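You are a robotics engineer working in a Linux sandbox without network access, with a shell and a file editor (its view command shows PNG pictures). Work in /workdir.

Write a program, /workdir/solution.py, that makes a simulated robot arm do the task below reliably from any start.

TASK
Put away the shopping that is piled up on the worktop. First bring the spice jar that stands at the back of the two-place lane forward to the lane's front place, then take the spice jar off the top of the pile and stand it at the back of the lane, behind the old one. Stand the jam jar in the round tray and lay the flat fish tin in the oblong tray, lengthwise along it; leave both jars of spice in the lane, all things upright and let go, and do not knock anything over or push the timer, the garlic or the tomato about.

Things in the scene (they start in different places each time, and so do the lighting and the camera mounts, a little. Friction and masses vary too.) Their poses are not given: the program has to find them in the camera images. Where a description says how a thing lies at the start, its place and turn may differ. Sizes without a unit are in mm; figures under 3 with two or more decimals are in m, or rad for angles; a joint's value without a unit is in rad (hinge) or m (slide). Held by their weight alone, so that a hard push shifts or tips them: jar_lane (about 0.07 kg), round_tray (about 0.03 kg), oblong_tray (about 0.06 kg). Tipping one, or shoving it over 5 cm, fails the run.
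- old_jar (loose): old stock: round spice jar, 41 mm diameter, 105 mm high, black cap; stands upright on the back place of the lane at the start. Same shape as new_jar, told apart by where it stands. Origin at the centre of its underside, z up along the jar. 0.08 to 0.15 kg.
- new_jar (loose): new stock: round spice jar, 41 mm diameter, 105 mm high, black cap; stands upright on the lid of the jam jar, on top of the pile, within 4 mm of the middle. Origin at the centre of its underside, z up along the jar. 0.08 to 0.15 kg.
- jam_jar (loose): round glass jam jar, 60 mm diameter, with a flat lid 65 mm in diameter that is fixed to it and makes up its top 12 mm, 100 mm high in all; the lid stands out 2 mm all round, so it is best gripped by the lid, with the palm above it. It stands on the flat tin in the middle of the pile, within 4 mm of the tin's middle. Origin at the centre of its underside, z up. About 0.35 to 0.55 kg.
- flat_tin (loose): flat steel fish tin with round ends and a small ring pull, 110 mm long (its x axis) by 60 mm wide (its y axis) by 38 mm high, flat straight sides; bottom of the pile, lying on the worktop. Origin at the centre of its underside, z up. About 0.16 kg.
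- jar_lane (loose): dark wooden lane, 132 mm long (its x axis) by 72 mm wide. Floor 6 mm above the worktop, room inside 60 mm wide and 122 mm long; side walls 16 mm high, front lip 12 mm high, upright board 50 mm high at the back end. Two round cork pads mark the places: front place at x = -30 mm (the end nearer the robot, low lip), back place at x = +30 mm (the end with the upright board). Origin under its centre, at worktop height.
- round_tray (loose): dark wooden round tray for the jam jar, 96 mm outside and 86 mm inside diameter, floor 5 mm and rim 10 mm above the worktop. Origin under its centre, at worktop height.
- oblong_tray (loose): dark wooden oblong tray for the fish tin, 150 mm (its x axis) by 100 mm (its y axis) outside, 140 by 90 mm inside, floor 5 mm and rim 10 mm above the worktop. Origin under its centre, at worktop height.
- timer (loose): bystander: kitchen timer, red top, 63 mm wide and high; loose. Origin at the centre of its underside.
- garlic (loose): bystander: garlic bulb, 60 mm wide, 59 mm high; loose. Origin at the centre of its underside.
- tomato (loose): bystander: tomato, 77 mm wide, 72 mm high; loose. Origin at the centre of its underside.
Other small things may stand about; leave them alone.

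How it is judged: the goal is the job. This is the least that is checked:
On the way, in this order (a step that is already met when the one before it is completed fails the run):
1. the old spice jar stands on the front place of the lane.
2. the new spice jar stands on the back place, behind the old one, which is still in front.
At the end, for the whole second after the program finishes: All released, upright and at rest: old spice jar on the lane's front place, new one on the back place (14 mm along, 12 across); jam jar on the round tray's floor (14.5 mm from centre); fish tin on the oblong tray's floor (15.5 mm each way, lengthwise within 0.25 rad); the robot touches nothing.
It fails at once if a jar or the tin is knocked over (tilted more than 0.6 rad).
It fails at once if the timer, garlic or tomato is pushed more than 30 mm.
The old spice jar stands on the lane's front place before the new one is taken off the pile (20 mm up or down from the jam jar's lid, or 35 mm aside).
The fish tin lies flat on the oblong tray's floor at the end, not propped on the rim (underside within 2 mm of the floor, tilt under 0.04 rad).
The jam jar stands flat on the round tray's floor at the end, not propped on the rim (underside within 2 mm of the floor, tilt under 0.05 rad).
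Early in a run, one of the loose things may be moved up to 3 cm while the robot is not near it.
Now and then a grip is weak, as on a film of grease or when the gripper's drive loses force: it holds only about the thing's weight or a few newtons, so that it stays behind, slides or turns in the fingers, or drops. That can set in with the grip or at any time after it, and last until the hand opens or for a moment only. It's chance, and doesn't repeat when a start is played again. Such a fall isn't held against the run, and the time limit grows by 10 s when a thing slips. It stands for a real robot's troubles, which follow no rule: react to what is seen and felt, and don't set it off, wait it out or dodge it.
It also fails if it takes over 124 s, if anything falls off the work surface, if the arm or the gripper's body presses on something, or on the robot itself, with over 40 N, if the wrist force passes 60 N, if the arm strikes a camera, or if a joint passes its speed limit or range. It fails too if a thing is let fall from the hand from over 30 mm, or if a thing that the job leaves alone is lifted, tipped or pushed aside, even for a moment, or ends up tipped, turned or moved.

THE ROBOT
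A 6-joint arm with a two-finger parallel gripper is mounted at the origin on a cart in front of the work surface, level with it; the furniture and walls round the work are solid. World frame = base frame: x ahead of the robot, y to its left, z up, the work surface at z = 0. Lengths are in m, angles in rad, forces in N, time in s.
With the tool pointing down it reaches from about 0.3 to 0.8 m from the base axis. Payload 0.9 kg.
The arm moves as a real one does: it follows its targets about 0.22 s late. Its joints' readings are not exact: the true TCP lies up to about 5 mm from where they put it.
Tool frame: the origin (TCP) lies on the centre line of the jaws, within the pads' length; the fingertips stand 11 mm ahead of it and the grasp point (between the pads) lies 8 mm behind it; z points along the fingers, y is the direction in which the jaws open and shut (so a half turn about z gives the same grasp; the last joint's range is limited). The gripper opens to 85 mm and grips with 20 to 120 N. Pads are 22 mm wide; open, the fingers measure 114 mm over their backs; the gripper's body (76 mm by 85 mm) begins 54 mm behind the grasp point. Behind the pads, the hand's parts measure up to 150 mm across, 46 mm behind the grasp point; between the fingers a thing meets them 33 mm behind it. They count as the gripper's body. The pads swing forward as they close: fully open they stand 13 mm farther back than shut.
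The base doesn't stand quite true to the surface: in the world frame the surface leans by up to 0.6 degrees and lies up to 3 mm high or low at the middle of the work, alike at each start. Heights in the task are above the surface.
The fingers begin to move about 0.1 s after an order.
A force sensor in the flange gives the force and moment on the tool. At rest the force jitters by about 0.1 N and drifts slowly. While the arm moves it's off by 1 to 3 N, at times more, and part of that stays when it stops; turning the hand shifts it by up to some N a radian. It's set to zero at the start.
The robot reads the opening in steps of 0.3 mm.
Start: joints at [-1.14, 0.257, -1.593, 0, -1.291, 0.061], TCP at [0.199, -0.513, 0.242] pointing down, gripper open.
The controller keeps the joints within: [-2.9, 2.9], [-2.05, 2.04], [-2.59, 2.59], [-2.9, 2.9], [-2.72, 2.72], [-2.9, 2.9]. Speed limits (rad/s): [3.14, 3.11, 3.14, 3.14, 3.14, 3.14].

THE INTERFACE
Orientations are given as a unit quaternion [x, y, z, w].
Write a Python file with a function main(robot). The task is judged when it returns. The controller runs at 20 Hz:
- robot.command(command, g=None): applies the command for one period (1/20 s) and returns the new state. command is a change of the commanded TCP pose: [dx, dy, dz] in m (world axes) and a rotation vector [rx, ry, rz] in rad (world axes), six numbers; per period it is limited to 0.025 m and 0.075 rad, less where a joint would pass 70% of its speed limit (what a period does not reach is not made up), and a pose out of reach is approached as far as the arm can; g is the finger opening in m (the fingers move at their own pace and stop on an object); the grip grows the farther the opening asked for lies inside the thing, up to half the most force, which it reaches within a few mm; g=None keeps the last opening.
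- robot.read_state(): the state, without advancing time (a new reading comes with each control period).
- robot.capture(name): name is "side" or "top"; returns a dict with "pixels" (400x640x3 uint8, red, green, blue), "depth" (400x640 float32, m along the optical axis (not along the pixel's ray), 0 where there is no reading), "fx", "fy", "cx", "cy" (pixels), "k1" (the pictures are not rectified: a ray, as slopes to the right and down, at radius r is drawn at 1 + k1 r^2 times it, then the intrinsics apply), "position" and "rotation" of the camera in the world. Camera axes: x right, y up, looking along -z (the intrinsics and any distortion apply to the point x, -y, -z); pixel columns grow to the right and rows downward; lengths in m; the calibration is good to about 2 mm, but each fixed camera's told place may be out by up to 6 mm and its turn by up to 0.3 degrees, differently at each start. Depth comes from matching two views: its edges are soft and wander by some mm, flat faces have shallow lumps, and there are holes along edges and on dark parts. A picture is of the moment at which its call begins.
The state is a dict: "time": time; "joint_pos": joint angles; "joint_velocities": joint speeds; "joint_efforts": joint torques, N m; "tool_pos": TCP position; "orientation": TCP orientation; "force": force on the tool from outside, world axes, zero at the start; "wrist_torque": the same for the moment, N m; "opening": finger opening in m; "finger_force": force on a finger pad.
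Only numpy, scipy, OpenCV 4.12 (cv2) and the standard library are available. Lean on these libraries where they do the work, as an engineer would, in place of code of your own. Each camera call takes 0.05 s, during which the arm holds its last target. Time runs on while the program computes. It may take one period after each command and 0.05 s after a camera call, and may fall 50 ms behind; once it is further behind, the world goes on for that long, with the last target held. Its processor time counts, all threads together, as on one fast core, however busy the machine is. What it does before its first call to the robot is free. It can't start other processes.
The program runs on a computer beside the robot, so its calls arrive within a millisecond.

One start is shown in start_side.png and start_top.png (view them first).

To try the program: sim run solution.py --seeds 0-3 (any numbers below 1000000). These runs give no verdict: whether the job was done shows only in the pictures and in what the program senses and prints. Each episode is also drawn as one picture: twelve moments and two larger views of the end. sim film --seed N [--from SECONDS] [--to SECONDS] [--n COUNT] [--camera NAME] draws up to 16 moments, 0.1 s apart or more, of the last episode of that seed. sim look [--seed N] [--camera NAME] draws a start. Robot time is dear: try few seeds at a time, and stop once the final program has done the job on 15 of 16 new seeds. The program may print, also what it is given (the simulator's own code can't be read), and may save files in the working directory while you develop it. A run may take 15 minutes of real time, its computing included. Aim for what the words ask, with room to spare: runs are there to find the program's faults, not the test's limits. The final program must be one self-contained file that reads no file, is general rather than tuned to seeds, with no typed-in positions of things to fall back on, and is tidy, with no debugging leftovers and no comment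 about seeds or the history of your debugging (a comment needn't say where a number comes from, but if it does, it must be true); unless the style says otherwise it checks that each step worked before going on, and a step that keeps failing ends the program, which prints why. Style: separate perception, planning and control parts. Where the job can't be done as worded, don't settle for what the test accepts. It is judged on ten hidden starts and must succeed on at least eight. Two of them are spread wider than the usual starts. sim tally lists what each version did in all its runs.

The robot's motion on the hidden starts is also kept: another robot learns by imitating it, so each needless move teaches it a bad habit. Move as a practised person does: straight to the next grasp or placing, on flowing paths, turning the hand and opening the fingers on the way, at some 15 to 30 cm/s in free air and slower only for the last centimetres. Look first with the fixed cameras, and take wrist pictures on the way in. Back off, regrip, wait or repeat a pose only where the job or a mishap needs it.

View /workdir/start_side.png

View /workdir/start_top.png

```bash
cd /workdir; ls -la; sim --help; sim run --help; sim look --help; sim film --help; python3 -c "import numpy,scipy,cv2;print(numpy.__version__,scipy.__version__,cv2.__version__)"; nproc
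```

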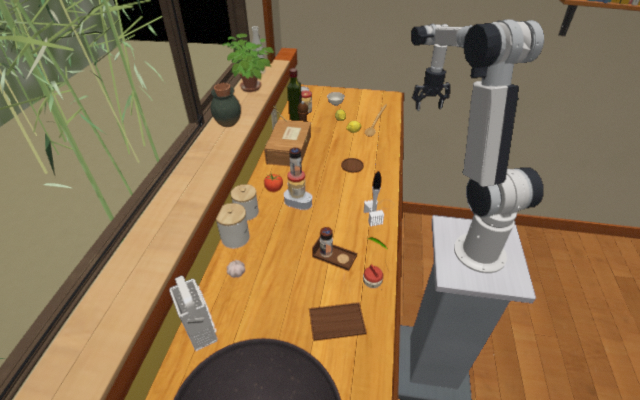

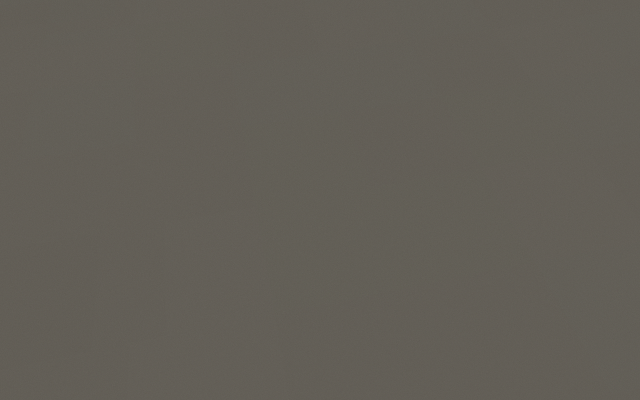

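```text
total 632
drwxr-xr-x  3 agent agent   4096 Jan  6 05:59 .
drwxr-xr-x 23 root  root    4096 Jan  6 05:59 ..
drwxr-xr-x  2 agent agent   4096 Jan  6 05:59 pics
-rw-r--r--  1 agent agent 375133 Jan  1  1970 start_side.png
-rw-r--r--  1 agent agent 255998 Jan  1  1970 start_top.png
usage: sim [-h] {run,look,film,tally} ...

positional arguments:
  {run,look,film,tally}

options:
  -h, --help            show this help message and exit
usage: sim run [-h] [--seeds SEEDS] [--film] program

positional arguments:
  program

options:
  -h, --help     show this help message and exit
  --seeds SEEDS
  --film
usage: sim look [-h] [--seed SEED] [--camera CAMERA]

options:
  -h, --help       show this help message and exit
  --seed SEED
  --camera CAMERA
usage: sim film [-h] [--seed SEED] [--from START] [--to STOP] [--n N]
                [--camera CAMERA]

options:
  -h, --help       show this help message and exit
  --seed SEED
  --from START
  --to STOP
  --n N
  --camera CAMERA
2.3.5 1.16.1 4.12.0
4
```

```bash
cd /workdir; mkdir -p d; cat > cap.py <<'E'
import numpy as np, pickle, time
def main(robot):
    s=robot.read_state(); print(s)
    out={'s':s}
    for n in ('side','top'):
        c=robot.capture(n); out[n]=c
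        print(n,{k:v for k,v in c.items() if k not in('pixels','depth')}, (c['depth']>0).mean(), np.median(c['depth']))
    out['more']=[robot.capture('side') for i in range(3)]
    pickle.dump(out,open('d/cap_%d.pkl'%(time.time()*1000),'wb'))
E
sim run cap.py --seeds 0-3; ls d pics; sim look --seed 1; sim look --seed 1 --camera top
```

```text
seed 0: ran (1.55 s)
  peaks (forces smoothed over 0.04 s; joint_speed as a share of its limit): {'wrist_N': 0.07, 'joint_speed': 0.0}
  printed:
    {'time': 0.0, 'joint_pos': array([-1.14040175e+00,  2.57652655e-01, -1.59395043e+00,  6.95416697e-05,
           -1.29109978e+00,  6.05962061e-02]), 'joint_velocities': array([ 0.00048119, -0.00017125, -0.00139033, -0.00011723,  0.00019228,
           -0.00014502]), 'joint_efforts': array([ 1.75483604e-02, -2.04089192e+01,  1.67482511e+01, -5.88179763e-01,
           -4.18761089e-03,  4.89450994e-03]), 'tool_pos': array([ 0.19869425, -0.51255668,  0.24174649]), 'orientation': array([ 8.25048205e-01, -5.65062077e-01, -4.58970111e-04, -3.14014967e-04]), 'force': array([0., 0., 0.]), 'wrist_torque': array([-5.61362173e-05, -7.89854512e-04,  4.77791209e-04]), 'finger_force': 0.0, 'opening': 0.085272}
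    side {'fx': 389.38650782514907, 'fy': 389.38650782514907, 'cx': 318.6259513390346, 'cy': 199.25102710834435, 'k1': -0.056396184007015245, 'position': array([0.36951074, 0.93104248, 0.99189329]), 'rotation': array([-0.0400668 ,  0.40477701,  0.91002537, -0.08002534])} 0.8300625 1.3552296
    top {'fx': 494.87813044979197, 'fy': 494.87813044979197, 'cx': 320.9660392655727, 'cy': 211.14814219746492, 'k1': 0.033172668487846155, 'position': array([-0.72693045,  0.25335183,  1.7795163 ]), 'rotation': array([-0.20704393,  0.2550086 ,  0.73124032, -0.5978219 ])} 0.996046875 0.16324936
seed 1: ran (1.55 s)
  peaks (forces smoothed over 0.04 s; joint_speed as a share of its limit): {'wrist_N': 0.07, 'joint_speed': 0.0}
  printed:
    {'time': 0.0, 'joint_pos': array([-1.14040003e+00,  2.57654231e-01, -1.59395283e+00,  6.78293778e-05,
           -1.29109930e+00,  6.06007562e-02]), 'joint_velocities': array([-6.04761154e-05,  2.10590668e-04, -1.27480428e-03,  1.76169521e-04,
            1.69958167e-03,  5.38444831e-04]), 'joint_efforts': array([ 2.01945626e-02, -2.04249208e+01,  1.67542907e+01, -5.86367567e-01,
            9.29684646e-03,  1.13769815e-02]), 'tool_pos': array([ 0.19869431, -0.51255572,  0.24174464]), 'orientation': array([ 8.25047538e-01, -5.65063048e-01, -4.60890640e-04, -3.14204696e-04]), 'force': array([0., 0., 0.]), 'wrist_torque': array([0.00915486, 0.00610289, 0.00344965]), 'finger_force': 0.0, 'opening': 0.085272}
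    side {'fx': 389.38650782514907, 'fy': 389.38650782514907, 'cx': 318.6259513390346, 'cy': 199.25102710834435, 'k1': -0.056396184007015245, 'position': array([0.38714339, 0.93597978, 1.01506925]), 'rotation': array([-0.03390919,  0.39912333,  0.91337909, -0.07272806])} 0.81293359375 1.3649874
    top {'fx': 494.87813044979197, 'fy': 494.87813044979197, 'cx': 320.9660392655727, 'cy': 211.14814219746492, 'k1': 0.033172668487846155, 'position': array([-0.72716398,  0.24267177,  1.77500802]), 'rotation': array([-0.20647302,  0.24791863,  0.74363043, -0.58559289])} 0.99596875 0.16234717
seed 2: ran (1.55 s)
  peaks (forces smoothed over 0.04 s; joint_speed as a share of its limit): {'wrist_N': 0.07, 'joint_speed': 0.0}
  printed:
    {'time': 0.0, 'joint_pos': array([-1.14039772e+00,  2.57654290e-01, -1.59395172e+00,  6.93812544e-05,
           -1.29110117e+00,  6.06021362e-02]), 'joint_velocities': array([-0.00015816, -0.00027846, -0.0001078 ,  0.00049139,  0.00132004,
           -0.00072098]), 'joint_efforts': array([ 1.75921975e-02, -2.04356772e+01,  1.67477743e+01, -5.88423028e-01,
           -3.08035604e-03, -8.77661041e-03]), 'tool_pos': array([ 0.19869585, -0.51255498,  0.24174503]), 'orientation': array([ 8.25047681e-01, -5.65062839e-01, -4.60861330e-04, -3.15055263e-04]), 'force': array([0., 0., 0.]), 'wrist_torque': array([-0.00014054,  0.00133   ,  0.00100295]), 'finger_force': 0.0, 'opening': 0.085272}
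    side {'fx': 389.38650782514907, 'fy': 389.38650782514907, 'cx': 318.6259513390346, 'cy': 199.25102710834435, 'k1': -0.056396184007015245, 'position': array([0.39221177, 0.93093866, 1.01013349]), 'rotation': array([-0.04356286,  0.3956567 ,  0.91404643, -0.07795626])} 0.829171875 1.3766018
    top {'fx': 494.87813044979197, 'fy': 494.87813044979197, 'cx': 320.9660392655727, 'cy': 211.14814219746492, 'k1': 0.033172668487846155, 'position': array([-0.74082937,  0.23507958,  1.80388902]), 'rotation': array([-0.21063507,  0.24761682,  0.7414611 , -0.58698741])} 0.99587890625 0.19279474
seed 3: ran (1.55 s)
  peaks (forces smoothed over 0.04 s; joint_speed as a share of its limit): {'wrist_N': 0.07, 'joint_speed': 0.0}
  printed:
    {'time': 0.0, 'joint_pos': array([-1.14039939e+00,  2.57653981e-01, -1.59395344e+00,  6.91857634e-05,
           -1.29109698e+00,  6.05998498e-02]), 'joint_velocities': array([-0.00028715,  0.00046388, -0.00052019,  0.00064731,  0.00069067,
           -0.00053704]), 'joint_efforts': array([ 7.37893395e-03, -2.04537491e+01,  1.67450252e+01, -5.74732786e-01,
            2.67797285e-03, -1.73652233e-03]), 'tool_pos': array([ 0.19869517, -0.51255581,  0.24174444]), 'orientation': array([ 8.25047872e-01, -5.65062562e-01, -4.59717505e-04, -3.14261522e-04]), 'force': array([0., 0., 0.]), 'wrist_torque': array([-0.00720712,  0.00112883,  0.00549417]), 'finger_force': 0.0, 'opening': 0.085272}
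    side {'fx': 389.38650782514907, 'fy': 389.38650782514907, 'cx': 318.6259513390346, 'cy': 199.25102710834435, 'k1': -0.056396184007015245, 'position': array([0.36915726, 0.92848961, 1.0068743 ]), 'rotation': array([-0.03457078,  0.39523107,  0.91162313, -0.10742689])} 0.8378515625 1.340826
    top {'fx': 494.87813044979197, 'fy': 494.87813044979197, 'cx': 320.9660392655727, 'cy': 211.14814219746492, 'k1': 0.033172668487846155, 'position': array([-0.72559013,  0.2346654 ,  1.79877185]), 'rotation': array([-0.20606327,  0.24920071,  0.73539197, -0.59551287])} 0.9960234375 0.18649903
4 run
d:
cap_1799215196958.pkl
cap_1799215197467.pkl
cap_1799215197468.pkl
cap_1799215197723.pkl

pics:
picture: /workdir/pics/look_1.png
picture: /workdir/pics/look_2.png
```

View /workdir/pics/look_1.png

View /workdir/pics/look_2.png

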